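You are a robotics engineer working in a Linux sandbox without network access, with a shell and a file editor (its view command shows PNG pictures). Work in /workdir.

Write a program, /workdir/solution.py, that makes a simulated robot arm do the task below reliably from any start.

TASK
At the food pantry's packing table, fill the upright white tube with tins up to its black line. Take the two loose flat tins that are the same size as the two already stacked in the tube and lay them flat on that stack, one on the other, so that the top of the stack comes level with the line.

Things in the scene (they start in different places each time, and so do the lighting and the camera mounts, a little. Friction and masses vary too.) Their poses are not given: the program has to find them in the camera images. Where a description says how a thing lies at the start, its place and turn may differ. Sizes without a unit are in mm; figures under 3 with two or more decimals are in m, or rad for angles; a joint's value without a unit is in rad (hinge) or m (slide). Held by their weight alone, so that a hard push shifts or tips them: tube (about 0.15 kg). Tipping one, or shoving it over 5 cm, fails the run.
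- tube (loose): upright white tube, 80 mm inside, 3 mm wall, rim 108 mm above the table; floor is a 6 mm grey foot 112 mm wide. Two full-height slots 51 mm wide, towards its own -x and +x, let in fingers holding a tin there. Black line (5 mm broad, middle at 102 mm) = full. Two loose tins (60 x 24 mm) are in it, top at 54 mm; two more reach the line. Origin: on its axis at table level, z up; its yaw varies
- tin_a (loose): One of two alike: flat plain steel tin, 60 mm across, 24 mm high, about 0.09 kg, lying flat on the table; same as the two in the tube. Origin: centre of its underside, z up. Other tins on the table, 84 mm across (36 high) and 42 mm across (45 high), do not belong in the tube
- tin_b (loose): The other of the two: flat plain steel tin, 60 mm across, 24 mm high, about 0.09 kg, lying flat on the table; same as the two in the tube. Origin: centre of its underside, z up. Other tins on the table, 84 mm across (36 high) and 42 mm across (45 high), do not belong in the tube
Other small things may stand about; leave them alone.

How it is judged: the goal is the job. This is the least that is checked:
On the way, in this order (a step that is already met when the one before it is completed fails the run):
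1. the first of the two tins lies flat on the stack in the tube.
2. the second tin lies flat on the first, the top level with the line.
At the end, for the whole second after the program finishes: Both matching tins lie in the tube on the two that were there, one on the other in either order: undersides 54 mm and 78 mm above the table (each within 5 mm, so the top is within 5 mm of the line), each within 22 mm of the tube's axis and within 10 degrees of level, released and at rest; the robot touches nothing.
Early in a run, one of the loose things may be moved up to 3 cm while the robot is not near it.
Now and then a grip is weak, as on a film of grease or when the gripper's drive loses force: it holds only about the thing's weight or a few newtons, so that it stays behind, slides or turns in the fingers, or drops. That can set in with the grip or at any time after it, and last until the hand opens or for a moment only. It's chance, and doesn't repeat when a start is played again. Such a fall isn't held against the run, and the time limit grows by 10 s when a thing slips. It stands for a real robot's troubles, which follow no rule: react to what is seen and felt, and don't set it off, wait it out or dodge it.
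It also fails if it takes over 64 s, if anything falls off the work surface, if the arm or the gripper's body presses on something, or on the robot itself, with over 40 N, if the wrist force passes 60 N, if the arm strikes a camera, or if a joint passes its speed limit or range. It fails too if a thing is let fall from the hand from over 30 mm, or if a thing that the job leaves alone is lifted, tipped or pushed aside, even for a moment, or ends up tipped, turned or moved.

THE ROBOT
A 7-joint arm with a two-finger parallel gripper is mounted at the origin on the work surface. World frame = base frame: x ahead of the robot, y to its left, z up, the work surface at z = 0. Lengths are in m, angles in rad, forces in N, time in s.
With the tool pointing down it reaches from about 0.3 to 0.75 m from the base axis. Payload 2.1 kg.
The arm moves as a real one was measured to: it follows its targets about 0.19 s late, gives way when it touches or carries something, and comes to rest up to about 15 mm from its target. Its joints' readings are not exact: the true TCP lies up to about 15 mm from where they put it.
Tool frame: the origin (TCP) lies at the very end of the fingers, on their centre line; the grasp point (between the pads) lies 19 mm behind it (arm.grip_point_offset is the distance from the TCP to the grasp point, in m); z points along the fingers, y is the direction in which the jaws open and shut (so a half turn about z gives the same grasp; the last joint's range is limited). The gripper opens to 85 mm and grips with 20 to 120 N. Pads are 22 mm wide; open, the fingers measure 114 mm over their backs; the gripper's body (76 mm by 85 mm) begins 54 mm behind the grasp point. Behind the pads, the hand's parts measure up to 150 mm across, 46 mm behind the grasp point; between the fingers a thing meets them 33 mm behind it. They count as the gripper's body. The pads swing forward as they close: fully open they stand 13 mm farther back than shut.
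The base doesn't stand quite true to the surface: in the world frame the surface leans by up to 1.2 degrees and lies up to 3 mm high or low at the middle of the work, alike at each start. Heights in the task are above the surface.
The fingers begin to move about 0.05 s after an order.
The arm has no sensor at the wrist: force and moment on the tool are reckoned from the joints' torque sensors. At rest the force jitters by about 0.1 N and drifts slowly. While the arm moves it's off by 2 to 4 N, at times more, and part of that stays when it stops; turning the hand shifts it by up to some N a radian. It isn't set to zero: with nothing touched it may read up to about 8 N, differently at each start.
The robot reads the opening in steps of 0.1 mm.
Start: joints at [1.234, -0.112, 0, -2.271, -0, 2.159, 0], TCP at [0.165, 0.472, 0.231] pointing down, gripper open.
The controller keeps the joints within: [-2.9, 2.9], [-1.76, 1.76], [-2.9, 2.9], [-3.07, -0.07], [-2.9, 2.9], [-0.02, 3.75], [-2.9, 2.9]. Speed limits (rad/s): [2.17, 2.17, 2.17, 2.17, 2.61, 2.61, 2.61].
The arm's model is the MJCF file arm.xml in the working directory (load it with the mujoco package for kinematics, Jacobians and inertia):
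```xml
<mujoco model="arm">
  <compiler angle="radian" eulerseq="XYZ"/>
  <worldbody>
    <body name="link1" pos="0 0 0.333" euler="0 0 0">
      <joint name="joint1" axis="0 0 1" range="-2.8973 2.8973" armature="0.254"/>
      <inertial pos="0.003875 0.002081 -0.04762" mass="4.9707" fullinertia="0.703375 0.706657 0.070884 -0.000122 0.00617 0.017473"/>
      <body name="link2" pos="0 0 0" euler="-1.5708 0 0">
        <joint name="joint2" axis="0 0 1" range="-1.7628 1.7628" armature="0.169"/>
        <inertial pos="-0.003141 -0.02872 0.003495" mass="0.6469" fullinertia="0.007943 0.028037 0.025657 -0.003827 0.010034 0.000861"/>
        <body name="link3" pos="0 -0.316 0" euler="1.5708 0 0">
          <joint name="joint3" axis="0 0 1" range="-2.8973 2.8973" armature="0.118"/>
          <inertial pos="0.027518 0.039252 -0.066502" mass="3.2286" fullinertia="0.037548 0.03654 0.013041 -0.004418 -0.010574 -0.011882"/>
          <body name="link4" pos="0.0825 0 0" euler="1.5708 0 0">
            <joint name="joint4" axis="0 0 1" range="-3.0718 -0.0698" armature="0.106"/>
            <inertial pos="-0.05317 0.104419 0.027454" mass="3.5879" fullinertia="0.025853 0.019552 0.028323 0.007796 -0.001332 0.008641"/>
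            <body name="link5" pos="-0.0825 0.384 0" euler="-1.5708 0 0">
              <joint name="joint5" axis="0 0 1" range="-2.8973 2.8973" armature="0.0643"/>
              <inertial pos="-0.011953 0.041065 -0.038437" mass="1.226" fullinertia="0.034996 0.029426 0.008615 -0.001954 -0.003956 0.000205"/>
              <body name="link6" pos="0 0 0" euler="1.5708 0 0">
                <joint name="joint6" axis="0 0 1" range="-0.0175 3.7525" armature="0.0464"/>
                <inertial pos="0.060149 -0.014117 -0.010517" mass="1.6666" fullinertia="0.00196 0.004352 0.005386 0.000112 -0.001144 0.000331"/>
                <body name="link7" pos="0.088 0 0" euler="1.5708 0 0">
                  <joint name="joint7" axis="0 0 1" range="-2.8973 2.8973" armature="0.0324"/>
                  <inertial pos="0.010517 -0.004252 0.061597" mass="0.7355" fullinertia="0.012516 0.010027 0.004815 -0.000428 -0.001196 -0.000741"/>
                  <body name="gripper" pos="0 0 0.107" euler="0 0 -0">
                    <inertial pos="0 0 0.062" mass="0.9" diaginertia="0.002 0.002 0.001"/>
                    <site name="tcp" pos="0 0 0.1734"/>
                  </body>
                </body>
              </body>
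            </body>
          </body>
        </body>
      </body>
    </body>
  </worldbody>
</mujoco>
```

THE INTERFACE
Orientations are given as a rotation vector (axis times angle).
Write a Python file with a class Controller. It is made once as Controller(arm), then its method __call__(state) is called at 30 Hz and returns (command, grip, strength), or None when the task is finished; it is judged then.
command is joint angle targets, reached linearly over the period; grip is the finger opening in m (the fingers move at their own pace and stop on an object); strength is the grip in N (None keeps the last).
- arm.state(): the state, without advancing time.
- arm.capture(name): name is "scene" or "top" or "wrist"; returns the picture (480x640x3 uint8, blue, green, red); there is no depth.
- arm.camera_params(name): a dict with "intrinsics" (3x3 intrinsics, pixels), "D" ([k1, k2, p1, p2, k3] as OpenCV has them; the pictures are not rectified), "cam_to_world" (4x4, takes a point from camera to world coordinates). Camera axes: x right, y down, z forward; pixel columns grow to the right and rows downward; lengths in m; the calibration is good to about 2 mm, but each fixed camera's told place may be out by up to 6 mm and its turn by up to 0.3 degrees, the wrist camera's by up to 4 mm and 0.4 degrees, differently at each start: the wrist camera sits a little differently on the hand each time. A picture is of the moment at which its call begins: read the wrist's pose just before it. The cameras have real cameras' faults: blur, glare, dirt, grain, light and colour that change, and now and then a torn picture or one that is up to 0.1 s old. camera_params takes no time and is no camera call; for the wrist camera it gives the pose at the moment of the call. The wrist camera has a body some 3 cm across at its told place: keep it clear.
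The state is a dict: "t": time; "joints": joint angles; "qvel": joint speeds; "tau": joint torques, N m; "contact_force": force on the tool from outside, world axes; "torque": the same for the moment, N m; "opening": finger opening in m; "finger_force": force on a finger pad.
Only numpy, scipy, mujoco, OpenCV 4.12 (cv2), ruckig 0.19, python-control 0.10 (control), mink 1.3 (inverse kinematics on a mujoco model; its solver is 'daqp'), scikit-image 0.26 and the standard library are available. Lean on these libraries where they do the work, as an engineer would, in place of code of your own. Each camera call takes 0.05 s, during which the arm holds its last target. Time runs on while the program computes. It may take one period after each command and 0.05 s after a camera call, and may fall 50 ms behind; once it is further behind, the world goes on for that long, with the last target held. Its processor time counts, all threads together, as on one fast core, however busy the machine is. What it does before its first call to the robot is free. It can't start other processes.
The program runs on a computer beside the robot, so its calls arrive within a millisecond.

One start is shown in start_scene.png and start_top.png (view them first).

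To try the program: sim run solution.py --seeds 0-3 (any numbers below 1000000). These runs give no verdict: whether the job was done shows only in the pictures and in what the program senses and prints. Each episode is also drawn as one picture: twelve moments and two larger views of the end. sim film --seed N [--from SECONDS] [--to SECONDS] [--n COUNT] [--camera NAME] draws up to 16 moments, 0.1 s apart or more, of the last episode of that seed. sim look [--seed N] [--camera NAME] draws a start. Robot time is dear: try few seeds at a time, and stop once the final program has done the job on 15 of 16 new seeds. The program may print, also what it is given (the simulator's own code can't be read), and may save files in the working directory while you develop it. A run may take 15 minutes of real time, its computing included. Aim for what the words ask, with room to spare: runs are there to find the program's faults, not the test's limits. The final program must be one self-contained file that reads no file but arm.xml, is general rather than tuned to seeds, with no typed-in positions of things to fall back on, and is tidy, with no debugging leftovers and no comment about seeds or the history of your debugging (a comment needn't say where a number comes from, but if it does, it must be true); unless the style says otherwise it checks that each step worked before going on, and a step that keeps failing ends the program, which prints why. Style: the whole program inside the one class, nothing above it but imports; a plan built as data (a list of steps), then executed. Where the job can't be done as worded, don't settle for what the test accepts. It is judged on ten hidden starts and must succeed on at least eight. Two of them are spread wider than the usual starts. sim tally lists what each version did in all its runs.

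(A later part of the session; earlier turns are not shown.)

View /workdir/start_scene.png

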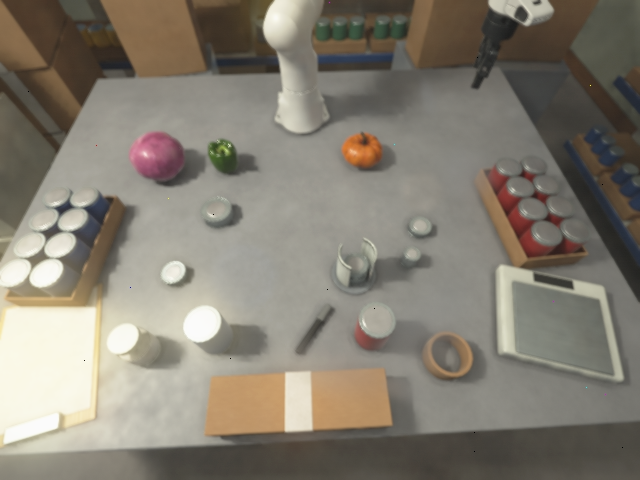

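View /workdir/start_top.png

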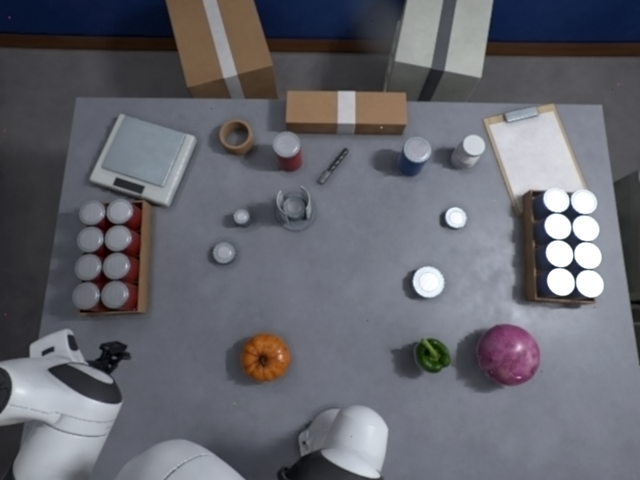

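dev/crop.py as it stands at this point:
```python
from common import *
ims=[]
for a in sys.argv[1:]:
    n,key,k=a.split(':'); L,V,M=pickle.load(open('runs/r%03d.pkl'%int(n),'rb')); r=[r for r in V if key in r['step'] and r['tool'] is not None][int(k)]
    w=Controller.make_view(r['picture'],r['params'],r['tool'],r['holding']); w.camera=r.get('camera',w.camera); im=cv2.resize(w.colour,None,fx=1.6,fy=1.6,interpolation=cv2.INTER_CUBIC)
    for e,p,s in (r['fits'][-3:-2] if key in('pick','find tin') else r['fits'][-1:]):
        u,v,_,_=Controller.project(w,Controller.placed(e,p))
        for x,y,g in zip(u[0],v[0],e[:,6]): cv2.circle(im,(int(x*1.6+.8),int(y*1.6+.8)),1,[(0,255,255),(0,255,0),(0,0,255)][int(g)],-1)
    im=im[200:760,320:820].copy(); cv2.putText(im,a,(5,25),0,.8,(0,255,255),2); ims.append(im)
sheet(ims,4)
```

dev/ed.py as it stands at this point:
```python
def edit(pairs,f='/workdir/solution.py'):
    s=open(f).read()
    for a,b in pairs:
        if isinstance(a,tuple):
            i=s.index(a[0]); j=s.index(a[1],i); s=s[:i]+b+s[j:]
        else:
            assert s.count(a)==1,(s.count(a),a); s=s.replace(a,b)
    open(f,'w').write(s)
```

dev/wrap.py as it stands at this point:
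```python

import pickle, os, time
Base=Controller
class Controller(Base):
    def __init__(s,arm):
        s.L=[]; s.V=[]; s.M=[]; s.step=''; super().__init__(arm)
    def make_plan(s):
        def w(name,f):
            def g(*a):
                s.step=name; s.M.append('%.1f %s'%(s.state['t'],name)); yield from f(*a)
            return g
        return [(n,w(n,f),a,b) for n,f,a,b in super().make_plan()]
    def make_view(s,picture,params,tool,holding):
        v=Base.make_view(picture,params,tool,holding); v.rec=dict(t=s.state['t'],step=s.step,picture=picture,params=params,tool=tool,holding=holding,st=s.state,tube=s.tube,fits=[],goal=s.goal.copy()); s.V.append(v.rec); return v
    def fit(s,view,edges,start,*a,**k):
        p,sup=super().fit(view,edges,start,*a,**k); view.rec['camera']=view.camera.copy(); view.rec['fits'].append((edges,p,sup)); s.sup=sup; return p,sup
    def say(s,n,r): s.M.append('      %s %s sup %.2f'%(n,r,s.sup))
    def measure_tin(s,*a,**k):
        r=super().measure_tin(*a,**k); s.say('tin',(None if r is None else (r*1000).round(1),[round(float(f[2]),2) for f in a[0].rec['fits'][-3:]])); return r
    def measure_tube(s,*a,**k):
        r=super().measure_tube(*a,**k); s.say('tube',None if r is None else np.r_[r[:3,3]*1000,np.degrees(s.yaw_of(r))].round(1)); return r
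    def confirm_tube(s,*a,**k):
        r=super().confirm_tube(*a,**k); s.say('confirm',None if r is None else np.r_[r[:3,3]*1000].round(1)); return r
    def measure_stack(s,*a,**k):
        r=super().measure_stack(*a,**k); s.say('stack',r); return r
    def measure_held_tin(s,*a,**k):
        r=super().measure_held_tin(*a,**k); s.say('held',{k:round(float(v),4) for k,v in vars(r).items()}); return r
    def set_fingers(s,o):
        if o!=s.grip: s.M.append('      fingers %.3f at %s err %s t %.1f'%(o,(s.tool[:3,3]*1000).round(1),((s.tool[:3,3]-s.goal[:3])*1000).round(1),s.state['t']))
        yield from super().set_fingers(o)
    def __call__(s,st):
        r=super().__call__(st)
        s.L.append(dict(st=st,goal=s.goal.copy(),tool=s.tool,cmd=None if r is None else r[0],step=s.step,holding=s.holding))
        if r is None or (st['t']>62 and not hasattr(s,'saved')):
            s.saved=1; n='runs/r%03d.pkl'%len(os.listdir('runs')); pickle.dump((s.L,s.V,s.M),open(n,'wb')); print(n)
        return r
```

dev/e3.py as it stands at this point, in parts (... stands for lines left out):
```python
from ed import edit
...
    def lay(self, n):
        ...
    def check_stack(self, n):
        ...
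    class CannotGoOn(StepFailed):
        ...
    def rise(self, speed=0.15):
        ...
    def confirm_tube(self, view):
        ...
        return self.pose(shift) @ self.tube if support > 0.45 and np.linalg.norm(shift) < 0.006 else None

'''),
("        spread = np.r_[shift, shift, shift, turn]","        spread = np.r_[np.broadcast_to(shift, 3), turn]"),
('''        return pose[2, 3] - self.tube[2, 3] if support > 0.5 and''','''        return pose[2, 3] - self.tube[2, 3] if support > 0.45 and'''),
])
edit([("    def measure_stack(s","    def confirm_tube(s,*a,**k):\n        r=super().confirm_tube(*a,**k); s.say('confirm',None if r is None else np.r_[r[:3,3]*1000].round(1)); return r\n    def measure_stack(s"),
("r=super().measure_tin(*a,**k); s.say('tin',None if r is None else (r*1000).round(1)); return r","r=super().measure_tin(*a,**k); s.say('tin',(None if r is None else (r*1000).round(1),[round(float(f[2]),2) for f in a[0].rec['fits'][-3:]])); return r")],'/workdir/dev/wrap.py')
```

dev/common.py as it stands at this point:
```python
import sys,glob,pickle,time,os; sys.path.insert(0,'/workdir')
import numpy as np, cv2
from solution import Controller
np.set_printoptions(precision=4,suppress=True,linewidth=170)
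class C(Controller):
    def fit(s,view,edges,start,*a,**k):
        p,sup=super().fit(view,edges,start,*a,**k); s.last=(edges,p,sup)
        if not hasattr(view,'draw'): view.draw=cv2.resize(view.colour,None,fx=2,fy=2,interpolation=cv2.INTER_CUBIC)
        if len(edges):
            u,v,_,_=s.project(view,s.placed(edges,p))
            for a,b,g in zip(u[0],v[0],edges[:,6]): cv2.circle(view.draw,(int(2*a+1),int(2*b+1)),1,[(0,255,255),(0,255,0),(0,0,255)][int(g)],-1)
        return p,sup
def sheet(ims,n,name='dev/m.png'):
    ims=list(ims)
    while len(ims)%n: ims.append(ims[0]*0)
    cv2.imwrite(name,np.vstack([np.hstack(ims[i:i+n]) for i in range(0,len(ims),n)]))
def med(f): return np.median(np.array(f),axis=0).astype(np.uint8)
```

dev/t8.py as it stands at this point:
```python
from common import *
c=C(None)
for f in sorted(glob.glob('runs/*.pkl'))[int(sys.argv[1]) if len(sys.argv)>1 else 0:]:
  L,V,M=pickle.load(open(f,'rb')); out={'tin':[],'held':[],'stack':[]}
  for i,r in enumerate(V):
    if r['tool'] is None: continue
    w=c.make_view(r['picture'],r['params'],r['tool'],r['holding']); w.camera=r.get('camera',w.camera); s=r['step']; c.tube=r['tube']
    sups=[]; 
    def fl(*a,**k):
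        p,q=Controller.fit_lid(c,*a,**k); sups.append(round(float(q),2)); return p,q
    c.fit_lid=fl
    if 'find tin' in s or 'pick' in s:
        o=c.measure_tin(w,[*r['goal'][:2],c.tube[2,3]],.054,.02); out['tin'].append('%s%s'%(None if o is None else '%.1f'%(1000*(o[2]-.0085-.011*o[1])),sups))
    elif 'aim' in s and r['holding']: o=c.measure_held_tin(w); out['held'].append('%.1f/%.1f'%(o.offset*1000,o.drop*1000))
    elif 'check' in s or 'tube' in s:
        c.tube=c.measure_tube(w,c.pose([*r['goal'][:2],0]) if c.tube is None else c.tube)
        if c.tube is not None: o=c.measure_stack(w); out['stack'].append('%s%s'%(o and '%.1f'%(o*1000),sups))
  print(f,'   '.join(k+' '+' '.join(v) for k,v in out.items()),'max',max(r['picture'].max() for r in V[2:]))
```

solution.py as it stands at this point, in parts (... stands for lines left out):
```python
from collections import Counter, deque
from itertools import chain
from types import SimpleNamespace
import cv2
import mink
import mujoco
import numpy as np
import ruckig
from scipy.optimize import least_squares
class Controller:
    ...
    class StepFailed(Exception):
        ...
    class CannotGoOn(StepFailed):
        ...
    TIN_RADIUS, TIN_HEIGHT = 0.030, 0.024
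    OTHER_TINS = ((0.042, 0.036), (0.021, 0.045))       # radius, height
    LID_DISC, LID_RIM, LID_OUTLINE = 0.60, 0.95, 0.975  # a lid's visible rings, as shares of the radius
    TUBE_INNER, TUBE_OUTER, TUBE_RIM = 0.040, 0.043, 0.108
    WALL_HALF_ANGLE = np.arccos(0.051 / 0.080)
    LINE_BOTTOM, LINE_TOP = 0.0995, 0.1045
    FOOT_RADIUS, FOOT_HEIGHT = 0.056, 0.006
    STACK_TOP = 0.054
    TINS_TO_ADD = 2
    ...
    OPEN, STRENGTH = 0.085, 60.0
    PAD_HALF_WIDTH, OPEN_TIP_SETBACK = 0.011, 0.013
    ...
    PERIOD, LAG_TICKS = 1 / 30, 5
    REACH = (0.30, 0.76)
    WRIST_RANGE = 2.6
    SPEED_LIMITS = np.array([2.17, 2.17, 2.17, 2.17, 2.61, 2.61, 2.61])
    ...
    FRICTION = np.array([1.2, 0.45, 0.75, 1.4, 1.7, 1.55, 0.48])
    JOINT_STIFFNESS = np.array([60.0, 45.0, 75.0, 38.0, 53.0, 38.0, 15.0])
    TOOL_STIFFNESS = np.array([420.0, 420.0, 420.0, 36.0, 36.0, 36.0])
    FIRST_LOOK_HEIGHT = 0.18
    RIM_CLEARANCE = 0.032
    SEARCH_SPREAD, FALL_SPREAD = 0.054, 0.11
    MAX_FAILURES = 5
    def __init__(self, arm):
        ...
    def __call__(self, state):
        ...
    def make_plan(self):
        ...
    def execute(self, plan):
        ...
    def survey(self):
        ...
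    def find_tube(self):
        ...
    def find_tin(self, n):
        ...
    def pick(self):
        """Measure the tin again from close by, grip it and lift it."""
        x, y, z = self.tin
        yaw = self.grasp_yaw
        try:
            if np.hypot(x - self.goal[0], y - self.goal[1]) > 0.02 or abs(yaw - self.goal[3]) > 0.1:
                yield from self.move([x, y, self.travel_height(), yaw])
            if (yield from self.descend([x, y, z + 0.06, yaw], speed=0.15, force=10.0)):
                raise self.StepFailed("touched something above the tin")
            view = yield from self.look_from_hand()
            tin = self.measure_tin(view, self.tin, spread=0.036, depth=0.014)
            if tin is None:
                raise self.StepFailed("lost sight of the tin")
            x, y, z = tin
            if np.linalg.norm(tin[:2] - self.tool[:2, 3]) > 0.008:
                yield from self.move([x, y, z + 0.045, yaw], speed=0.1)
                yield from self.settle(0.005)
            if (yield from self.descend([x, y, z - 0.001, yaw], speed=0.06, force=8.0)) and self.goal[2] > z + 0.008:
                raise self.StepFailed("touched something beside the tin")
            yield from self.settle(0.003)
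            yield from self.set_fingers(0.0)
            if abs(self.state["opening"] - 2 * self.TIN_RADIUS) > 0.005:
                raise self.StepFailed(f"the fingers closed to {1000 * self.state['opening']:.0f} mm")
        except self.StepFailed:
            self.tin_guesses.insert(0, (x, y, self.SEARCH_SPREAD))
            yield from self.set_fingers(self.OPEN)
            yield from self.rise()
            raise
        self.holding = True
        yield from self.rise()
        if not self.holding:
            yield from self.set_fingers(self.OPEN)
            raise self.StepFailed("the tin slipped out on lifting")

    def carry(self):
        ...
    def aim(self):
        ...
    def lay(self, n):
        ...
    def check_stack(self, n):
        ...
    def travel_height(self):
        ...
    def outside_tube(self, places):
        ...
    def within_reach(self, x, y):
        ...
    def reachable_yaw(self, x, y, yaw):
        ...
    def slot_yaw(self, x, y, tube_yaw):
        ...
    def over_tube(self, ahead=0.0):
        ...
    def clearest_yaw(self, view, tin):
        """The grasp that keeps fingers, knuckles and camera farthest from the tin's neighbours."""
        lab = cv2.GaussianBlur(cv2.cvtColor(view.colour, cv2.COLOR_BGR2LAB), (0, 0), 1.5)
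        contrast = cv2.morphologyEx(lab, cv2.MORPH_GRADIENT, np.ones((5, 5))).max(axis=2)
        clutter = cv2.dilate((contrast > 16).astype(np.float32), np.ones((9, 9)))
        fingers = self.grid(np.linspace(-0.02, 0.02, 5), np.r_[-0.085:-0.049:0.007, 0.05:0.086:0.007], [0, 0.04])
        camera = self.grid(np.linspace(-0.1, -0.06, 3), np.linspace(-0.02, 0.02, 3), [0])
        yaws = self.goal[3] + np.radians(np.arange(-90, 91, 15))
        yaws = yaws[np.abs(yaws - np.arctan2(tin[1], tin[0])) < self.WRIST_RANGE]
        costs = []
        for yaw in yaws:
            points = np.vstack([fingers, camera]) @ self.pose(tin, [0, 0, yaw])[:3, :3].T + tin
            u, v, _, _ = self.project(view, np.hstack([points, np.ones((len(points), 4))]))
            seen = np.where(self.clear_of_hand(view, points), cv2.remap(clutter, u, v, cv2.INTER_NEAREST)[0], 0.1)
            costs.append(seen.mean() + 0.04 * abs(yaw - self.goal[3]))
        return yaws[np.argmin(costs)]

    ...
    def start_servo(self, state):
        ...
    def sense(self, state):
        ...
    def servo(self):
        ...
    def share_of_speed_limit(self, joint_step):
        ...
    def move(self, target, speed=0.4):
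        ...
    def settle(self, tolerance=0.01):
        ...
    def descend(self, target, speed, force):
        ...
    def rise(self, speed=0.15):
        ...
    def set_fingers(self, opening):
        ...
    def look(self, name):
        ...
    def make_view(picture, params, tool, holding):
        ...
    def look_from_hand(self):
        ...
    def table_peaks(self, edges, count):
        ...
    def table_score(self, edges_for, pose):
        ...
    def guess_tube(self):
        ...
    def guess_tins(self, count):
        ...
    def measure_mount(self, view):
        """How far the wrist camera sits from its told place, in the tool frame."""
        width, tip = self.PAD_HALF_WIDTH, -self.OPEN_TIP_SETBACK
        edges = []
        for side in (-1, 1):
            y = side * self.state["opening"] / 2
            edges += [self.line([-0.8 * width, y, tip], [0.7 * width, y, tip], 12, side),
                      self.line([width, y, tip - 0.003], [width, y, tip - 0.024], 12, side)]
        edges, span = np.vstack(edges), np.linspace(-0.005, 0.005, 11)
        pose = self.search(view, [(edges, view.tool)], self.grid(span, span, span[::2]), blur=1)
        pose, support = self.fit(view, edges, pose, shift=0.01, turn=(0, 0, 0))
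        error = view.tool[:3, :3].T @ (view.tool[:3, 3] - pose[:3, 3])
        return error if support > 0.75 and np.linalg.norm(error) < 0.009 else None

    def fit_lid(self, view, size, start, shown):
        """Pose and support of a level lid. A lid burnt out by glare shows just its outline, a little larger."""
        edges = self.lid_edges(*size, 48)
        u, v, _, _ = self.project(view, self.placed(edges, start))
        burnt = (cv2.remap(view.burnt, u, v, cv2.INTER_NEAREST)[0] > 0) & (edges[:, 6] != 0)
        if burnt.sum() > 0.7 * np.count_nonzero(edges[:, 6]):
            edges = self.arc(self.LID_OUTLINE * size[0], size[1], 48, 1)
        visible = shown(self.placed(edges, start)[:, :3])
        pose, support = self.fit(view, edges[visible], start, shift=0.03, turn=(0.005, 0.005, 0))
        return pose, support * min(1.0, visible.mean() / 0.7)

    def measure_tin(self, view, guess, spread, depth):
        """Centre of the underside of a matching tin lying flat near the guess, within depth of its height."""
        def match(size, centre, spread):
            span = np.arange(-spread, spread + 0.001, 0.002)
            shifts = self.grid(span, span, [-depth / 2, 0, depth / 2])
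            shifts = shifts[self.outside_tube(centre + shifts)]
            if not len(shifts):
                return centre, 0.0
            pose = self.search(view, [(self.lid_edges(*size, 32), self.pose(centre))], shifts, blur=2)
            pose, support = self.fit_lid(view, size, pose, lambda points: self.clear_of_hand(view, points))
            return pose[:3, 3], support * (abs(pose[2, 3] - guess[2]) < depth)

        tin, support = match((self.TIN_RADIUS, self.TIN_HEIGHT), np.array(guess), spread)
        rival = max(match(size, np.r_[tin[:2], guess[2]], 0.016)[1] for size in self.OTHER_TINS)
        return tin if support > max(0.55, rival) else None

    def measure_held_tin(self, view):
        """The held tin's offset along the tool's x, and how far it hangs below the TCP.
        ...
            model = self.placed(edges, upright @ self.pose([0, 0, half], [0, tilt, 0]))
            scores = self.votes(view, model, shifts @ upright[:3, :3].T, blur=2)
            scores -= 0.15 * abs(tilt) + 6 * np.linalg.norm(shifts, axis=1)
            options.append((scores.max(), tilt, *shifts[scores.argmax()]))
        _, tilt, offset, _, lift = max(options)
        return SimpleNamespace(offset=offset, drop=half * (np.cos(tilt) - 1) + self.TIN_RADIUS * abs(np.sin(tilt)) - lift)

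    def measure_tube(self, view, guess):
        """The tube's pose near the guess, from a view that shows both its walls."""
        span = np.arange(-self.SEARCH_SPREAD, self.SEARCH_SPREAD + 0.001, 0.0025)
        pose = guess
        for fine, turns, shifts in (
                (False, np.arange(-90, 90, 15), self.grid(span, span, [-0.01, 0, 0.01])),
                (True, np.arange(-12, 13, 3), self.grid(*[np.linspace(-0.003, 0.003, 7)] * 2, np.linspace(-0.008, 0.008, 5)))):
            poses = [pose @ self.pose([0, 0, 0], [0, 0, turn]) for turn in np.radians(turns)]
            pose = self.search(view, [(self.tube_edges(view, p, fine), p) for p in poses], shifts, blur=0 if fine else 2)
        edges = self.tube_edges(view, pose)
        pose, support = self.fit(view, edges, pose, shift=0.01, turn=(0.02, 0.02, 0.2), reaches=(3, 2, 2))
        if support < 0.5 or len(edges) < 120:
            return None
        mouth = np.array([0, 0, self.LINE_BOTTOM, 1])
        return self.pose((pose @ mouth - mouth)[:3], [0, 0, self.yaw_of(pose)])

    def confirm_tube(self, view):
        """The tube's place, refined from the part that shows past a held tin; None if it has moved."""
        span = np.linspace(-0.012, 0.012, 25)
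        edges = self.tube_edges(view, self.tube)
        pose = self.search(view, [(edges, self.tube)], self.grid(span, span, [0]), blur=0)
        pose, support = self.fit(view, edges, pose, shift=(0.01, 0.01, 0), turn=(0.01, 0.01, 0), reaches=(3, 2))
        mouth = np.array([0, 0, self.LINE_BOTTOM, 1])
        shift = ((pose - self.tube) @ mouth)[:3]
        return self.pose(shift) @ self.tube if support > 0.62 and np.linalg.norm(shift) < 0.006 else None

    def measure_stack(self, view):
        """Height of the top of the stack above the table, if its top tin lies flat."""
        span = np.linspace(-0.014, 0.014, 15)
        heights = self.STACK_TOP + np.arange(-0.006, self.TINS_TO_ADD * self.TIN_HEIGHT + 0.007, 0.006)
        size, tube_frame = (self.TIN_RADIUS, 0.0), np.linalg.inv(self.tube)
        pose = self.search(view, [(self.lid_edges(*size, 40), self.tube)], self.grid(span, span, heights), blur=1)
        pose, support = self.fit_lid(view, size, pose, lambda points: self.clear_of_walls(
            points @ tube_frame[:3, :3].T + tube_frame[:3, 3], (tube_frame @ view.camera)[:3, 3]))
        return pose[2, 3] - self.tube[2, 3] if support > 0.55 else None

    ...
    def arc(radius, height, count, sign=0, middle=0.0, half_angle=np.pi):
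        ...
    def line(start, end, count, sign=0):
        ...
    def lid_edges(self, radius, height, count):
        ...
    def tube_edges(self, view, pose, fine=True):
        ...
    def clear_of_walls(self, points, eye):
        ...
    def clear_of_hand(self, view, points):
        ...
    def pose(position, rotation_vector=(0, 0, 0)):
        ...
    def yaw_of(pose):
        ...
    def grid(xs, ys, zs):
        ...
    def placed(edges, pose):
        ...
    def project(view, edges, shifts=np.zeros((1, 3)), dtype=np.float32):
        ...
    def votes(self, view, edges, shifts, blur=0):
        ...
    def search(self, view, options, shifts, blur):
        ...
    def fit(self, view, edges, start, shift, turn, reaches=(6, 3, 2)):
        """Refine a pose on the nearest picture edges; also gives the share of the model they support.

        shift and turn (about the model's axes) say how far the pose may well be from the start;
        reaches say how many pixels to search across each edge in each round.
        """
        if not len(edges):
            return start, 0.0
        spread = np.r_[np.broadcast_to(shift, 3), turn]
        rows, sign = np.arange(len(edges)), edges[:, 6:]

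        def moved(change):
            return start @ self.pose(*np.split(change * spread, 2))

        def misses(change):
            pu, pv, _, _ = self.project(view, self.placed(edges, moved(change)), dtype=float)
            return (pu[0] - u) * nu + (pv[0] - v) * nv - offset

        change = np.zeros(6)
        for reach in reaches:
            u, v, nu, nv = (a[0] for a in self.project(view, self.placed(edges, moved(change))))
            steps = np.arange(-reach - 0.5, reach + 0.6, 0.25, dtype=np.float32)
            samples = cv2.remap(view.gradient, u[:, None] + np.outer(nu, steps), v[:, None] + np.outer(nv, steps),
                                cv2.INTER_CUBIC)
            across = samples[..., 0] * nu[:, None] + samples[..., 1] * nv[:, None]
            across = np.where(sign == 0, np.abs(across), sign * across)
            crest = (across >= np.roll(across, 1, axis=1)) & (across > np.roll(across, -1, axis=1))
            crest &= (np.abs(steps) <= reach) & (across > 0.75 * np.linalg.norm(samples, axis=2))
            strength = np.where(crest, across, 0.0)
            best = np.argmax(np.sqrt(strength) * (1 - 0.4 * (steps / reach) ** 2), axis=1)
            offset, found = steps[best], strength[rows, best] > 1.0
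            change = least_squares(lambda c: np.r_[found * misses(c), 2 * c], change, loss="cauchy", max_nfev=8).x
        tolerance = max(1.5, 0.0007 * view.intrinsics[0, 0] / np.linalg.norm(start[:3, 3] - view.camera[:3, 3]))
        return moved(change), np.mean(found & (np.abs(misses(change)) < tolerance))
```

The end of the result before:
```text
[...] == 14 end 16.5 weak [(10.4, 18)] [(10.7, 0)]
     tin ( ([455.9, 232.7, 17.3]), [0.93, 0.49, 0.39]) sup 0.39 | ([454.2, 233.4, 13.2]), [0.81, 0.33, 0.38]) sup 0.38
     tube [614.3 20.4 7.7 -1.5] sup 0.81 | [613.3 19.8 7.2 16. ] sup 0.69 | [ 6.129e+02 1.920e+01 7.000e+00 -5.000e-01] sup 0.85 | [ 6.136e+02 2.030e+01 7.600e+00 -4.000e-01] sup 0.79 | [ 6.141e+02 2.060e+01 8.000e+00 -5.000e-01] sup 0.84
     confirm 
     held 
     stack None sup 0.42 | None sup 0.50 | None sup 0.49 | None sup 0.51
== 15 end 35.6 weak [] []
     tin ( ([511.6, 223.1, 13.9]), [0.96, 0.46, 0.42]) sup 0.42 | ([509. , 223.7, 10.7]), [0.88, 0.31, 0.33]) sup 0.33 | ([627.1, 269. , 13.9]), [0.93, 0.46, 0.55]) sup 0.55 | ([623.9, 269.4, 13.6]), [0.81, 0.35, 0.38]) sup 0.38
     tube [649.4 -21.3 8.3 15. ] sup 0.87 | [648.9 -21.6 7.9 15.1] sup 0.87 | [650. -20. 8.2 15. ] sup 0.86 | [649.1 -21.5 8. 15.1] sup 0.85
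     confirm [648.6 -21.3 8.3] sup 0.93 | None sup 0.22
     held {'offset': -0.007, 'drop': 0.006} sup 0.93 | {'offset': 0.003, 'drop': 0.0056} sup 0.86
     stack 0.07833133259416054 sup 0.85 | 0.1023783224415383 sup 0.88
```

```bash
cd /workdir; python dev/crop.py 14:check:0 14:check:1 14:check:2 14:check:3 13:check:0 13:check:1 13:pick:0 13:aim:0; sim film --seed 31 --from 10.2 --to 11.7 --n 16 --camera wrist; ls -t pics | head -2
```

View /workdir/dev/m.png

```text
picture: /workdir/pics/part_0_31.png
part_0_31.png
film_34_26.png
```

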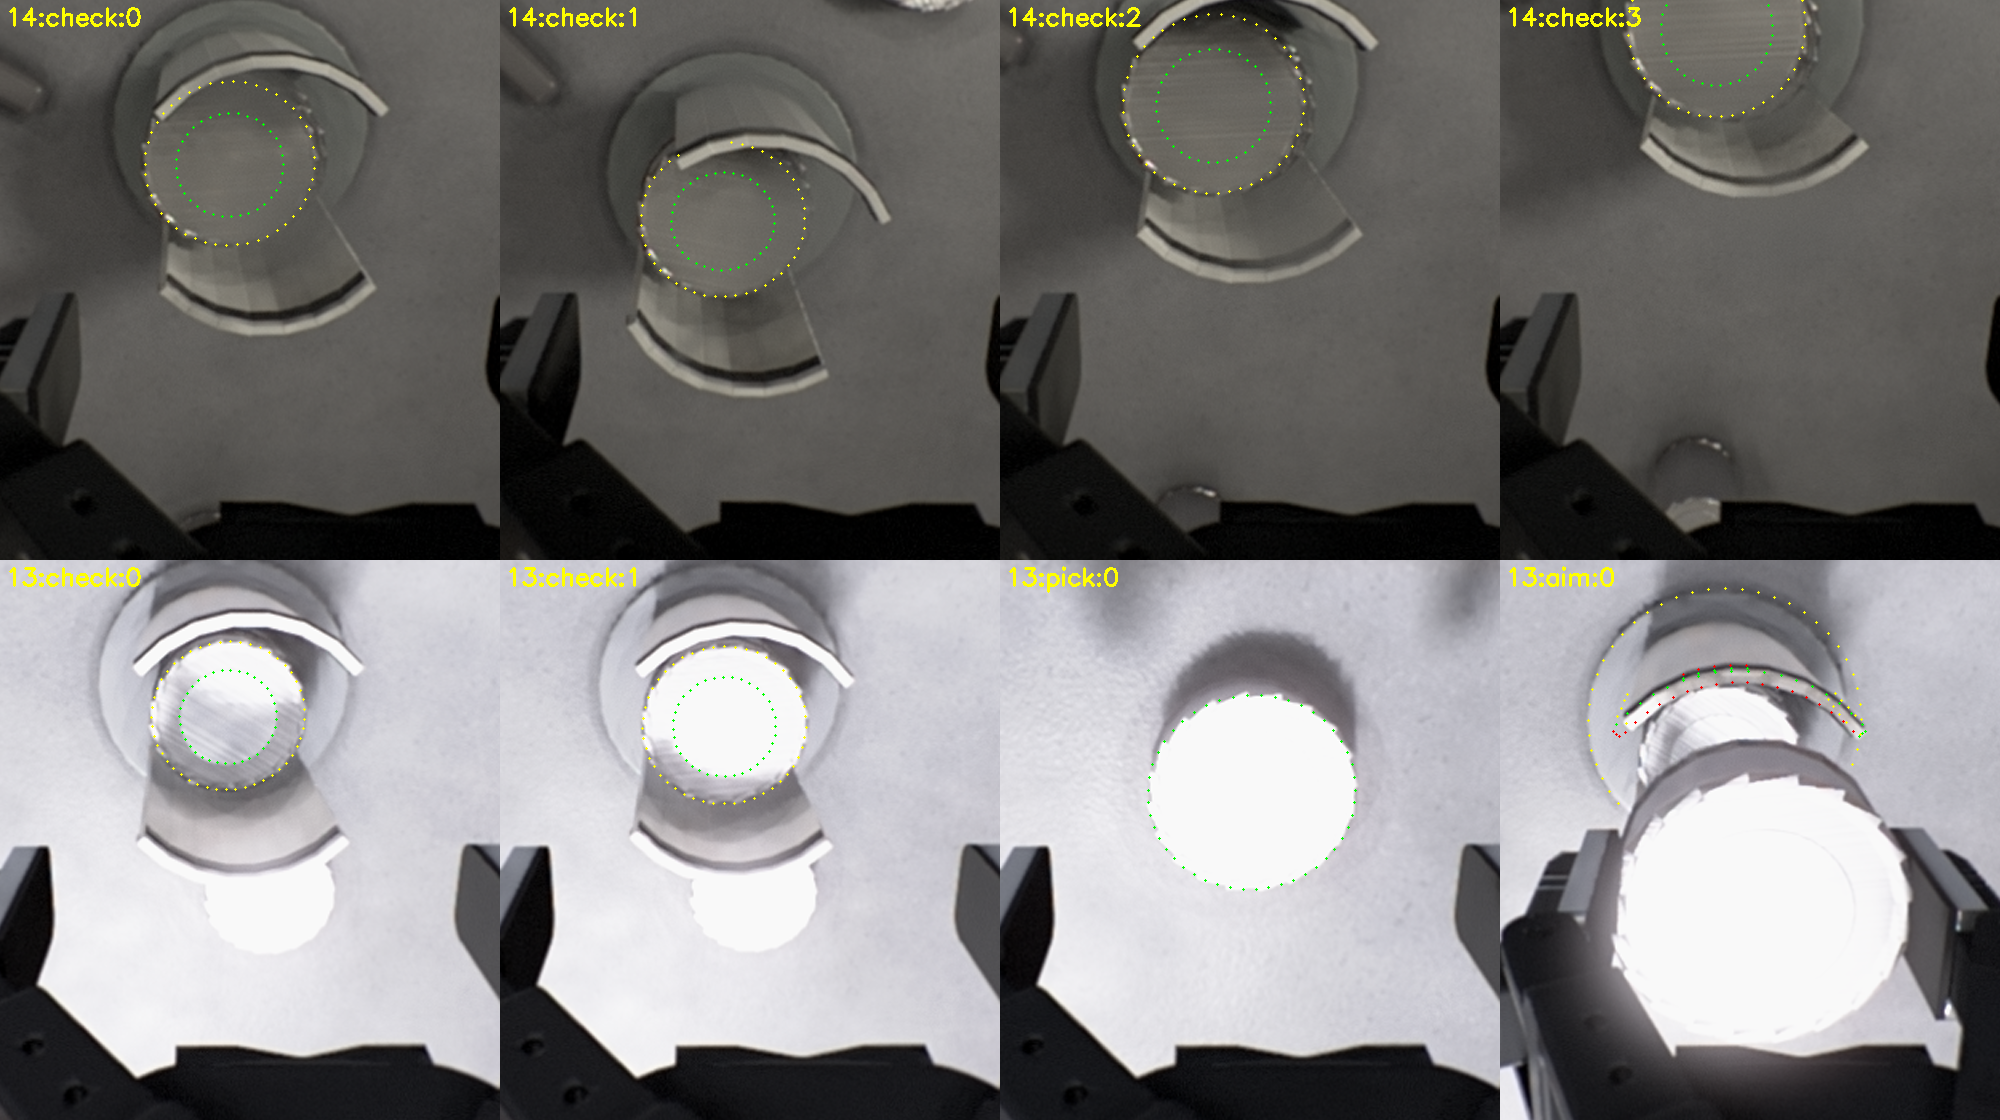

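```bash
cd /workdir; cat > dev/e7.py <<'E'
from ed import edit
edit([
(("    def fit_lid(self","    def measure_tin(self"),'''    def fit_lid(self, view, size, start, shown):
        """Pose of a level lid and the evidence for it, which is 0 if there is too little.

        The rim alone will do: a tin's underside has no disc, and glare can burn the disc out
        (the lid then looks a little larger).
        """
        edges = self.lid_edges(*size, 48)
        u, v, _, _ = self.project(view, self.placed(edges[edges[:, 6] != 0], start))
        if cv2.remap(view.burnt, u, v, cv2.INTER_NEAREST).mean() > 0.7:
            edges = self.arc(self.LID_OUTLINE * size[0], size[1], 48)
        visible = shown(self.placed(edges, start)[:, :3])
        if visible.mean() < 0.6:
            return start, 0.0
        edges = edges[visible]
        pose, matched = self.fit(view, edges, start, shift=0.03, turn=(0.005, 0.005, 0))
        rim, disc = (matched[part].sum() / max(part.sum(), 1) for part in (edges[:, 6] == 0, edges[:, 6] != 0))
        return pose, (rim + 0.5 * disc) * (rim > 0.65 or (rim > 0.5 and disc > 0.7))

'''),
('''            pose, support = self.fit_lid(view, size, pose, lambda points: self.clear_of_hand(view, points))
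            return pose[:3, 3], support * (abs''','''            pose, evidence = self.fit_lid(view, size, pose, lambda points: self.clear_of_hand(view, points))
            return pose[:3, 3], evidence * (abs'''),
("        tin, support = match(","        tin, evidence = match("),
("return tin if support > max(0.55, rival) else None","return tin if evidence > rival else None"),
("        pose, support = self.fit_lid(view, size, pose, lambda points: self.clear_of_walls(","        pose, evidence = self.fit_lid(view, size, pose, lambda points: self.clear_of_walls("),
("return pose[2, 3] - self.tube[2, 3] if support > 0.55 else None","return pose[2, 3] - self.tube[2, 3] if evidence > 0 else None"),
("        span = np.linspace(-0.014, 0.014, 15)\n        heights","        span = np.linspace(-0.02, 0.02, 27)\n        heights"),
("        pose, support = self.fit(view, edges, pose, shift=0.01, turn=(0, 0, 0))","        pose, matched = self.fit(view, edges, pose, shift=0.01, turn=(0, 0, 0))"),
("error if support > 0.75","error if matched.mean() > 0.75"),
("        pose, support = self.fit(view, edges, pose, shift=(0.01","        pose, matched = self.fit(view, edges, pose, shift=(0.01"),
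("if support > 0.62 and","if matched.mean() > 0.62 and"),
("also gives the share of the model they support.","also tells which samples of the model lie on one."),
('''        if not len(edges):
            return start, 0.0
''','''        if not len(edges):
            return start, np.zeros(1, bool)
'''),
("np.mean(found & (np.abs(misses(change)) < tolerance))","found & (np.abs(misses(change)) < tolerance)"),
(("    def measure_tube","    def confirm_tube"),'''    def measure_tube(self, view, guess):
        """The tube's pose near the guess, from a view that shows both its walls."""
        def best(pose, turns, shifts, fine):
            poses = [pose @ self.pose([0, 0, 0], [0, 0, turn]) for turn in np.radians(turns)]
            return self.search(view, [(self.tube_edges(view, p, fine), p) for p in poses], shifts, 1 if fine else 2)

        wide, close = np.arange(-self.SEARCH_SPREAD, self.SEARCH_SPREAD + 0.001, 0.0025), np.linspace(-0.002, 0.002, 5)
        fits = []
        for height in (-0.01, 0.0, 0.01) if self.tube is None else (0.0,):
            pose = best(guess, np.arange(-90, 90, 15), self.grid(wide, wide, [height]), fine=False)
            pose = best(pose, np.arange(-40, 41, 4), self.grid(close, close, 2 * close), fine=True)
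            edges = self.tube_edges(view, pose)
            pose, matched = self.fit(view, edges, pose, shift=0.01, turn=(0.02, 0.02, 0.2), reaches=(4, 3, 2))
            fits.append((matched.mean() * (len(edges) > 120), pose))
        support, pose = max(fits, key=lambda fit: fit[0])
        mouth = np.array([0, 0, self.LINE_BOTTOM, 1])
        return self.pose((pose @ mouth - mouth)[:3], [0, 0, self.yaw_of(pose)]) if support > 0.55 else None

'''),
("            costs.append(seen.mean() +","            costs.append(seen.mean() + np.mean(~self.outside_tube(points)) +"),
])
edit([("p,sup=super().fit(view,edges,start,*a,**k); view.rec['camera']=view.camera.copy(); view.rec['fits'].append((edges,p,sup)); s.sup=sup; return p,sup","p,m=super().fit(view,edges,start,*a,**k); sup=m.mean(); view.rec['camera']=view.camera.copy(); view.rec['fits'].append((edges,p,sup)); s.sup=sup; return p,m")],'/workdir/dev/wrap.py')
edit([("s.last=(edges,p,sup)","s.last=(edges,p,sup.mean()); s.rd=(round(float(sup[edges[:,6]==0].mean()),2) if (edges[:,6]==0).any() else 0,round(float(sup[edges[:,6]!=0].mean()),2) if (edges[:,6]!=0).any() else 0)")],'/workdir/dev/common.py')
edit([("sups.append(round(float(q),2))","sups.append(c.rd if not sups else round(float(q),2))")],'/workdir/dev/t8.py')
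E
cd dev; python e7.py; cd ..; python dev/t8.py
cat > dev/t9.py <<'E'
from common import *
c=C(None); rng=np.random.default_rng(0)
for f in sorted(glob.glob('runs/*.pkl'))[int(sys.argv[1]) if len(sys.argv)>1 else 0:]:
  L,V,M=pickle.load(open(f,'rb')); T=[r['tube'] for r in V if r['tube'] is not None][0]; out=[]
  for i,r in enumerate(V):
    if r['tool'] is None or not('check' in r['step'] or 'tube' in r['step']): continue
    w=c.make_view(r['picture'],r['params'],r['tool'],r['holding']); w.camera=r['camera']; E=[]; S=[]
    for k in range(6):
        c.tube=T if k%2 else None; t=time.process_time()
        o=c.measure_tube(w,c.pose([*rng.uniform(-.035,.035,2),0 if k%2 else rng.uniform(-.012,.005)])@T@c.pose([0,0,0],[0,0,rng.uniform(0,6)])); t=time.process_time()-t
        E.append([99]*3 if o is None else [np.linalg.norm((o-T)[:2,3])*1000,abs(o-T)[2,3]*1000,abs((np.degrees(c.yaw_of(o)-c.yaw_of(T))+90)%180-90)]); S.append(c.last[2])
    out.append('%s %.2f'%(np.max(E,0).round(1),min(S[1::2])))
  print(f,*out,round(t,2))
E
python dev/t9.py
```

```text
runs/r000.pkl tin 0.1[(0.9, 0.97), 0.0, 0.0] -0.3[(0.79, 1.0), 0.0, 0.9] None[(0.4, 0.31), 0.0, 0.0] None[(0.42, 0.61), 0.0, 1.31] None[(0.46, 0.44), 0.0, 1.27] None[(0.35, 0.42), 0.0, 1.23] 1.6[(0.92, 1.0), 0.0, 0.79] -0.4[(0.77, 1.0), 0.0, 0.9]   held -3.0/-3.0 -3.0/-4.5   stack 55.0[(0.83, 0.97)] 77.6[(0.85, 0.83)] 102.7[(0.88, 1.0)] max 255
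runs/r001.pkl tin 2.7[(0.98, 1.0), 0.0, 0.0] -0.2[(0.83, 1.0), 0.0, 0.0] 5.5[(0.92, 1.0), 0.0, 0.0] 0.9[(0.83, 0.92), 0.0, 0.0]   held -2.0/3.0 -1.0/4.5   stack 59.3[(0.88, 1.0)] 82.0[(0.81, 1.0)] 106.3[(0.75, 1.0)] max 249
runs/r002.pkl tin 1.8[(0.9, 0.89), 0.0, 0.88] 0.1[(0.75, 0.92), 0.0, 0.0] 0.2[(0.92, 1.0), 0.0, 0.92] -1.9[(0.77, 1.0), 0.0, 0.0]   held 0.0/4.5 -1.0/3.0   stack 53.6[(0.94, 1.0)] 77.3[(0.88, 0.83)] 101.9[(0.85, 0.94)] max 249
runs/r003.pkl tin 2.7[(0.88, 1.0), 0.0, 0.0] 1.4[(0.77, 1.0), 0.0, 0.79] 1.5[(0.9, 1.0), 0.0, 0.84] -1.2[(0.75, 1.0), 0.0, 0.0]   held 0.0/4.5 1.0/1.5   stack 54.5[(0.92, 1.0)] 78.7[(0.88, 1.0)] 102.2[(0.83, 1.0)] max 249
runs/r004.pkl tin 2.9[(0.88, 1.0), 0.0, 0.0] 0.4[(0.73, 1.0), 0.0, 0.0] 3.7[(0.94, 1.0), 0.0, 0.0] 0.9[(0.83, 0.97), 0.0, 0.0]   held 0.0/-0.0 -2.0/3.0   stack 59.1[(0.77, 0.97)] 81.6[(0.81, 1.0)] 102.4[(0.88, 1.0)] max 249
runs/r005.pkl tin 3.5[(0.98, 0), 0.0, 0.0] -1.1[(0.83, 0), 0.0, 0.67] 1.1[(0.94, 0), 0.0, 0.0] -0.8[(0.79, 0), 0.0, 0.0] 1.2[(0.94, 0), 0.0, 0.0] -0.2[(0.83, 0), 0.0, 0.0] 1.4[(0.92, 0), 0.0, 0.0] -0.6[(0.88, 0), 0.0, 0.0] 0.9[(0.92, 0), 0.0, 0.0] -0.6[(0.81, 0), 0.0, 0.0]   held    stack 55.9[(0.92, 0.78)] max 249
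runs/r006.pkl tin 2.4[(0.92, 1.0), 0.0, 0.84] -0.4[(0.73, 1.0), 0.0, 0.0] 1.9[(0.9, 1.0), 0.0, 0.83] 1.4[(0.67, 1.0), 0.0, 0.0]   held -1.0/-0.0 1.0/-0.0   stack 59.5[(0.88, 1.0)] 79.8[(0.69, 1.0)] 102.5[(0.83, 1.0)] max 249
runs/r007.pkl tin 1.2[(0.88, 1.0), 0.0, 0.0] -0.9[(0.75, 1.0), 0.0, 0.0] 3.7[(0.92, 1.0), 0.0, 0.0] -0.5[(0.81, 1.0), 0.0, 0.0]   held 2.0/-1.5 1.0/-0.0   stack 58.9[(0.85, 1.0)] 78.5[(0.79, 0.97)] 103.5[(0.81, 1.0)] max 249
runs/r008.pkl tin 3.4[(0.92, 0.97), 0.0, 0.85] -0.1[(0.83, 0.97), 0.0, 0.0] 5.2[(1.0, 1.0), 0.0, 0.0] 0.2[(0.85, 1.0), 0.0, 0.0]   held 2.0/1.5 1.0/1.5   stack 56.1[(0.9, 0.97)] 78.9[(0.9, 0.89)] 102.1[(0.88, 0.97)] max 249
runs/r009.pkl tin 3.3[(0.92, 1.0), 0.0, 0.0] -0.1[(0.81, 1.0), 0.0, 0.0] 1.4[(0.92, 1.0), 0.0, 0.82] -1.7[(0.81, 1.0), 0.0, 0.96]   held -1.0/1.5 0.0/-0.0   stack 53.6[(0.85, 1.0)] 77.1[(0.9, 0.97)] 101.0[(0.79, 1.0)] max 249
runs/r010.pkl tin 2.2[(1.0, 1.0), 0.0, 0.0] 0.6[(0.85, 1.0), 0.0, 0.84] 2.1[(0.94, 1.0), 0.0, 0.0] 0.3[(0.79, 1.0), 0.0, 0.0] 3.7[(0.96, 1.0), 0.0, 0.0] 0.9[(0.79, 1.0), 0.0, 0.0]   held -2.0/-0.0 1.0/1.5   stack 53.8[(0.83, 1.0)] 77.4[(0.85, 0.97)] 102.5[(0.83, 0.97)] max 249
runs/r011.pkl tin 5.5[(0.9, 1.0), 0.0, 0.0] 1.9[(0.67, 0.97), 0.0, 0.0] 1.6[(0.77, 1.0), 0.0, 0.0] -1.1[(0.73, 1.0), 0.0, 0.0]   held 0.0/1.5 0.0/-1.5   stack 59.6[(0.75, 0.83)] 77.8[(0.77, 0.75)] 102.5[(0.83, 0.92)] max 249
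runs/r012.pkl tin 1.1[(0.96, 1.0), 0.0, 0.77] -1.6[(0.71, 0.92), 0.0, 0.0] 2.7[(0.9, 1.0), 0.0, 0.0] -0.8[(0.79, 1.0), 0.0, 0.0]   held 1.0/2.6 0.0/-1.5   stack 60.7[(0.79, 0.78)] 83.6[(0.77, 0.69)] 81.3[(0.83, 0.81)] 102.2[(0.81, 0.89)] max 249
runs/r013.pkl tin 3.9[(0.98, 0), 0.0, 0.0] -0.9[(0.79, 0), 0.0, 0.0] 2.3[(1.0, 0), 0.0, 0.0] -1.6[(0.81, 0), 0.0, 0.79] 1.7[(0.96, 0), 0.0, 0.0] -1.8[(0.81, 0), 0.0, 0.0]   held 0.0/-3.0 0.0/-3.0   stack 55.9[(0.92, 0.78)] 55.5[(0.83, 0.69)] 72.8[(0.79, 0)] 101.1[(0.88, 0)] max 255
runs/r014.pkl tin 6.2[(0.88, 1.0), 0.0, 0.0] 2.2[(0.73, 0.92), 0.0, 0.0]   held    stack 59.6[(0.75, 0.83)] None[(0.6, 0.08)] 75.5[(0.79, 0.14)] None[(0.62, 0.25)] 83.5[(0.77, 0.19)] max 249
runs/r015.pkl tin 3.0[(0.94, 1.0), 0.0, 0.0] -0.4[(0.79, 1.0), 0.0, 0.0] 2.4[(0.88, 1.0), 0.0, 0.87] 1.8[(0.71, 0.94), 0.0, 0.0]   held -7.0/6.0 3.0/5.6 1.0/1.5   stack 59.1[(0.83, 1.0)] 75.5[(0.79, 0.94)] 103.6[(0.79, 1.0)] max 249
runs/r000.pkl [0.1 0.2 0. ] 0.81 [0.6 0.6 0.2] 0.80 [0.4 0.2 0.1] 0.77 0.13
runs/r001.pkl [0.2 0.5 0.1] 0.77 [0.2 0.9 0.1] 0.79 [0.3 1.5 0.2] 0.76 0.09
runs/r002.pkl [0.1 0.  0.1] 0.80 [0.5 0.2 0.2] 0.84 [0.5 0.4 0.2] 0.79 0.12
runs/r003.pkl [0.1 0.  0.1] 0.81 [0.1 0.3 0.1] 0.83 [0.2 0.2 0.1] 0.84 0.09
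runs/r004.pkl [0.2 0.1 0. ] 0.82 [0.2 0.1 0.1] 0.85 [0.2 0.3 0.4] 0.82 0.08
runs/r005.pkl [0.1 0.2 0. ] 0.74 0.1
runs/r006.pkl [0.  0.3 0. ] 0.86 [0.2 0.2 0. ] 0.82 [0.3 0.7 0.2] 0.87 0.1
runs/r007.pkl [0.3 0.8 0.1] 0.84 [0.3 1.  0.1] 0.82 [0.2 0.9 0.1] 0.82 0.11
runs/r008.pkl [0.  0.1 0. ] 0.82 [0.2 0.9 0.2] 0.82 [0.5 1.3 0.2] 0.78 0.09
runs/r009.pkl [0.4 1.  0.1] 0.78 [0.3 0.2 0.1] 0.84 [0.3 0.3 0.2] 0.84 0.1
runs/r010.pkl [0.2 0.6 0.1] 0.84 [0.6 0.9 0.3] 0.69 [0.6 0.9 0.4] 0.73 0.09
runs/r011.pkl [0.1 0.3 0.1] 0.81 [ 0.4  0.3 16.7] 0.84 [0.4 0.3 0.1] 0.79 0.09
runs/r012.pkl [0.1 0.2 0. ] 0.80 [0.2 0.6 0. ] 0.82 [1.8 0.1 0.1] 0.90 [0.2 0.6 0. ] 0.80 0.14
runs/r013.pkl [0.1 0.1 0.1] 0.74 [0.8 2.4 0.5] 0.60 [1.1 2.8 0.6] 0.67 [0.9 1.6 0.1] 0.73 0.16
runs/r014.pkl [0.1 0.3 0.1] 0.81 [1.2 0.4 1.1] 0.85 [1.9 0.7 1.1] 0.84 [0.8 0.3 1.1] 0.80 [0.3 0.3 1. ] 0.83 0.17
runs/r015.pkl [0.1 0.3 0.1] 0.85 [0.6 0.5 0.1] 0.87 [0.3 0.5 0.1] 0.82 0.15
```

```bash
cd /workdir; cat > dev/t10.py <<'E'
from common import *
c=C(None)
L,V,M=pickle.load(open('runs/r011.pkl','rb')); T=[r['tube'] for r in V if r['tube'] is not None][0]
r=[r for r in V if 'check' in r['step']][0]; w=c.make_view(r['picture'],r['params'],r['tool'],r['holding']); w.camera=r['camera']; c.tube=T; T=c.measure_tube(w,T)
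close=np.linspace(-.002,.002,5)
for a in range(-24,25,4):
    p=T@c.pose([0,0,0],[0,0,np.radians(a)]); e=c.tube_edges(w,p)
    print(a,len(e),[c.votes(w,c.placed(e,p),c.grid(close,close,2*close),b).max().round(3) for b in (0,1)],c.fit(w,e,p,.01,(.02,.02,.2),(4,3,2))[1].mean().round(2),np.degrees(c.yaw_of(c.last[1])-c.yaw_of(T)).round(1))
rng=np.random.default_rng(1)
for k in range(60):
    c.tube=T if k%2 else None
    g=c.pose([*rng.uniform(-.035,.035,2),0 if k%2 else rng.uniform(-.012,.005)])@T@c.pose([0,0,0],[0,0,rng.uniform(0,6)]); o=c.measure_tube(w,g); d=abs((np.degrees(c.yaw_of(o)-c.yaw_of(T))+90)%180-90)
    if d>2: print(k,d,(o-T)[:3,3],c.last[2])
E
python dev/t10.py
```

```text
-24 191 [np.float32(0.323), np.float32(0.334)] 0.61 -14.7
-20 190 [np.float32(0.344), np.float32(0.358)] 0.57 -19.4
-16 187 [np.float32(0.357), np.float32(0.381)] 0.62 -11.3
-12 189 [np.float32(0.39), np.float32(0.403)] 0.63 -9.8
-8 186 [np.float32(0.416), np.float32(0.436)] 0.72 -6.1
-4 187 [np.float32(0.45), np.float32(0.465)] 0.85 -0.1
0 188 [np.float32(0.524), np.float32(0.528)] 0.85 -0.0
4 191 [np.float32(0.424), np.float32(0.436)] 0.84 -0.0
8 192 [np.float32(0.418), np.float32(0.435)] 0.65 7.5
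12 192 [np.float32(0.414), np.float32(0.439)] 0.64 16.5
16 193 [np.float32(0.418), np.float32(0.434)] 0.63 16.6
20 193 [np.float32(0.383), np.float32(0.402)] 0.62 16.7
24 192 [np.float32(0.366), np.float32(0.383)] 0.56 28.2
```

```bash
cd /workdir; cat > dev/e8.py <<'E'
from ed import edit
edit([
(("    def measure_tube","    def confirm_tube"),'''    def measure_tube(self, view, guess):
        """The tube's pose near the guess, from a view that shows both its walls."""
        def best(pose, degrees, shifts, fine=True):
            poses = [pose @ self.pose([0, 0, 0], [0, 0, turn]) for turn in np.radians(degrees)]
            return self.search(view, [(self.tube_edges(view, p, fine), p) for p in poses], shifts, 1 if fine else 2)

        def refined(pose):
            edges = self.tube_edges(view, pose)
            pose, matched = self.fit(view, edges, pose, shift=0.01, turn=(0.02, 0.02, 0.2), reaches=(4, 3, 2))
            return SimpleNamespace(pose=pose, support=matched.mean() * (len(edges) > 120))

        wide = np.arange(-self.SEARCH_SPREAD, self.SEARCH_SPREAD + 0.001, 0.0025)
        close = np.linspace(-0.002, 0.002, 5)
        fits = []
        for height in (-0.01, 0.0, 0.01) if self.tube is None else (0.0,):
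            pose = best(guess, np.arange(-90, 90, 15), self.grid(wide, wide, [height]), fine=False)
            fits.append(refined(best(pose, np.arange(-18, 19, 3), self.grid(close, close, 2 * close))))
        centred = max(fits, key=lambda fit: fit.support).pose
        fits.append(refined(best(centred, np.arange(-46, 47, 2), self.grid(close / 2, close / 2, [0]))))
        fit = max(fits, key=lambda fit: fit.support)
        if fit.support < 0.55:
            return None
        return self.pose(self.mouth_of(fit.pose) - self.mouth_of(np.eye(4)), [0, 0, self.yaw_of(fit.pose)])

    def mouth_of(self, tube):
        """The centre of the tube at its line: the part seen best, whatever lean a fit gives the rest."""
        return (tube @ [0, 0, self.LINE_BOTTOM, 1])[:3]

'''),
('''        mouth = np.array([0, 0, self.LINE_BOTTOM, 1])
        shift = ((pose - self.tube) @ mouth)[:3]
''','''        shift = self.mouth_of(pose) - self.mouth_of(self.tube)
'''),
("0.0007 * view.intrinsics","0.0009 * view.intrinsics"),
(('''            if (yield from self.descend([x, y, z + 0.06''',"            x, y, z = tin\n"),'''            for height in (0.06, 0.10):
                if (yield from self.descend([x, y, z + height, yaw], speed=0.15, force=10.0)):
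                    raise self.StepFailed("touched something above the tin")
                tin = self.measure_tin((yield from self.look_from_hand()), self.tin, spread=0.036, depth=0.014)
                if tin is not None:
                    break
            else:
                raise self.StepFailed("lost sight of the tin")
'''),
])
E
cd dev; python e8.py; cd ..; python dev/t9.py; python dev/t8.py | sed -n '1p;6p;14p;15p'
```

```text
runs/r000.pkl [0.2 0.6 0.1] 0.80 [0.6 0.6 0.2] 0.78 [0.6 0.6 0.2] 0.83 0.25
runs/r001.pkl [0.2 0.4 0.1] 0.77 [0.2 1.  0.1] 0.78 [0.5 2.5 0.5] 0.76 0.25
runs/r002.pkl [0.1 0.1 0.1] 0.80 [0.5 0.2 0.2] 0.85 [0.5 0.4 0.2] 0.80 0.22
runs/r003.pkl [0.1 0.  0.1] 0.82 [0.1 0.3 0.1] 0.84 [0.2 0.2 0.1] 0.85 0.25
runs/r004.pkl [0.2 0.1 0. ] 0.83 [0.2 0.2 0.1] 0.86 [0.2 0.3 0.3] 0.83 0.24
runs/r005.pkl [0.1 0.2 0. ] 0.73 0.24
runs/r006.pkl [0.1 0.3 0. ] 0.85 [0.2 0.3 0.1] 0.81 [0.3 0.7 0.2] 0.87 0.21
runs/r007.pkl [0.3 0.8 0.1] 0.83 [0.3 1.  0.1] 0.84 [0.2 1.  0.1] 0.83 0.26
runs/r008.pkl [0.1 0.2 0. ] 0.83 [0.2 0.1 0. ] 0.82 [0.1 0.2 0.1] 0.80 0.23
runs/r009.pkl [0.6 1.6 0.1] 0.82 [0.3 0.1 0.1] 0.85 [0.3 0.3 0.2] 0.83 0.22
runs/r010.pkl [0.2 0.6 0.1] 0.84 [0.3 0.8 0.3] 0.71 [0.4 0.9 0.3] 0.77 0.23
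runs/r011.pkl [0.1 0.3 0.1] 0.82 [0.4 0.3 0. ] 0.84 [0.4 0.3 0. ] 0.80 0.24
runs/r012.pkl [5.3 9.2 2.7] 0.81 [0.2 0.6 0. ] 0.81 [1.8 0.2 0.1] 0.91 [0.2 0.5 0. ] 0.82 0.24
runs/r013.pkl [0.1 0.3 0.1] 0.73 [1.  1.8 0.3] 0.59 [1.1 2.4 0.3] 0.61 [0.9 1.7 0.1] 0.72 0.25
runs/r014.pkl [0.1 0.3 0.1] 0.82 [1.2 0.4 1. ] 0.86 [2.  0.7 1.1] 0.86 [0.8 0.3 1.2] 0.81 [0.3 0.3 1.1] 0.84 0.23
runs/r015.pkl [0.1 0.3 0. ] 0.86 [0.6 0.5 0.1] 0.89 [0.3 0.5 0.2] 0.83 0.23
runs/r000.pkl tin 0.1[(0.9, 0.97), 0.0, 0.0] -0.3[(0.92, 1.0), 0.0, 1.01] None[(0.4, 0.31), 0.0, 0.0] None[(0.42, 0.61), 0.0, 1.31] None[(0.46, 0.47), 0.0, 1.31] None[(0.35, 0.42), 0.0, 1.23] 1.6[(0.92, 1.0), 0.0, 0.79] -0.4[(0.92, 1.0), 0.0, 1.01]   held -3.0/-3.0 -3.0/-4.5   stack 54.5[(0.85, 0.89)] 77.6[(0.9, 0.86)] 103.1[(0.94, 1.0)] max 255
runs/r005.pkl tin 3.5[(0.98, 0), 0.0, 0.0] -1.1[(0.92, 0), 0.0, 0.67] 1.1[(0.94, 0), 0.0, 0.0] -0.8[(0.94, 0), 0.0, 0.0] 1.2[(0.94, 0), 0.0, 0.0] -0.2[(0.92, 0), 0.0, 0.0] 1.4[(0.92, 0), 0.0, 0.0] -0.6[(0.94, 0), 0.0, 0.0] 0.9[(0.92, 0), 0.0, 0.0] -0.6[(0.9, 0), 0.0, 0.0]   held    stack 55.9[(0.92, 0.78)] max 249
runs/r013.pkl tin 3.9[(0.98, 0), 0.0, 0.0] -0.9[(0.9, 0), 0.0, 0.0] 2.3[(1.0, 0), 0.0, 0.0] -1.6[(0.9, 0), 0.0, 0.94] 1.7[(0.96, 0), 0.0, 0.0] -1.8[(0.92, 0), 0.0, 0.0]   held 0.0/-3.0 0.0/-3.0   stack 55.9[(0.92, 0.78)] 55.5[(0.83, 0.69)] 72.8[(0.81, 0)] 101.3[(0.94, 0)] max 255
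runs/r014.pkl tin 6.2[(0.88, 1.0), 0.0, 0.0] 2.2[(0.81, 0.94), 0.0, 0.0]   held    stack 60.0[(0.77, 0.83)] 76.3[(0.71, 0.06)] 75.1[(0.84, 0.17)] 110.1[(0.67, 0.31)] 83.5[(0.85, 0.19)] max 249
```

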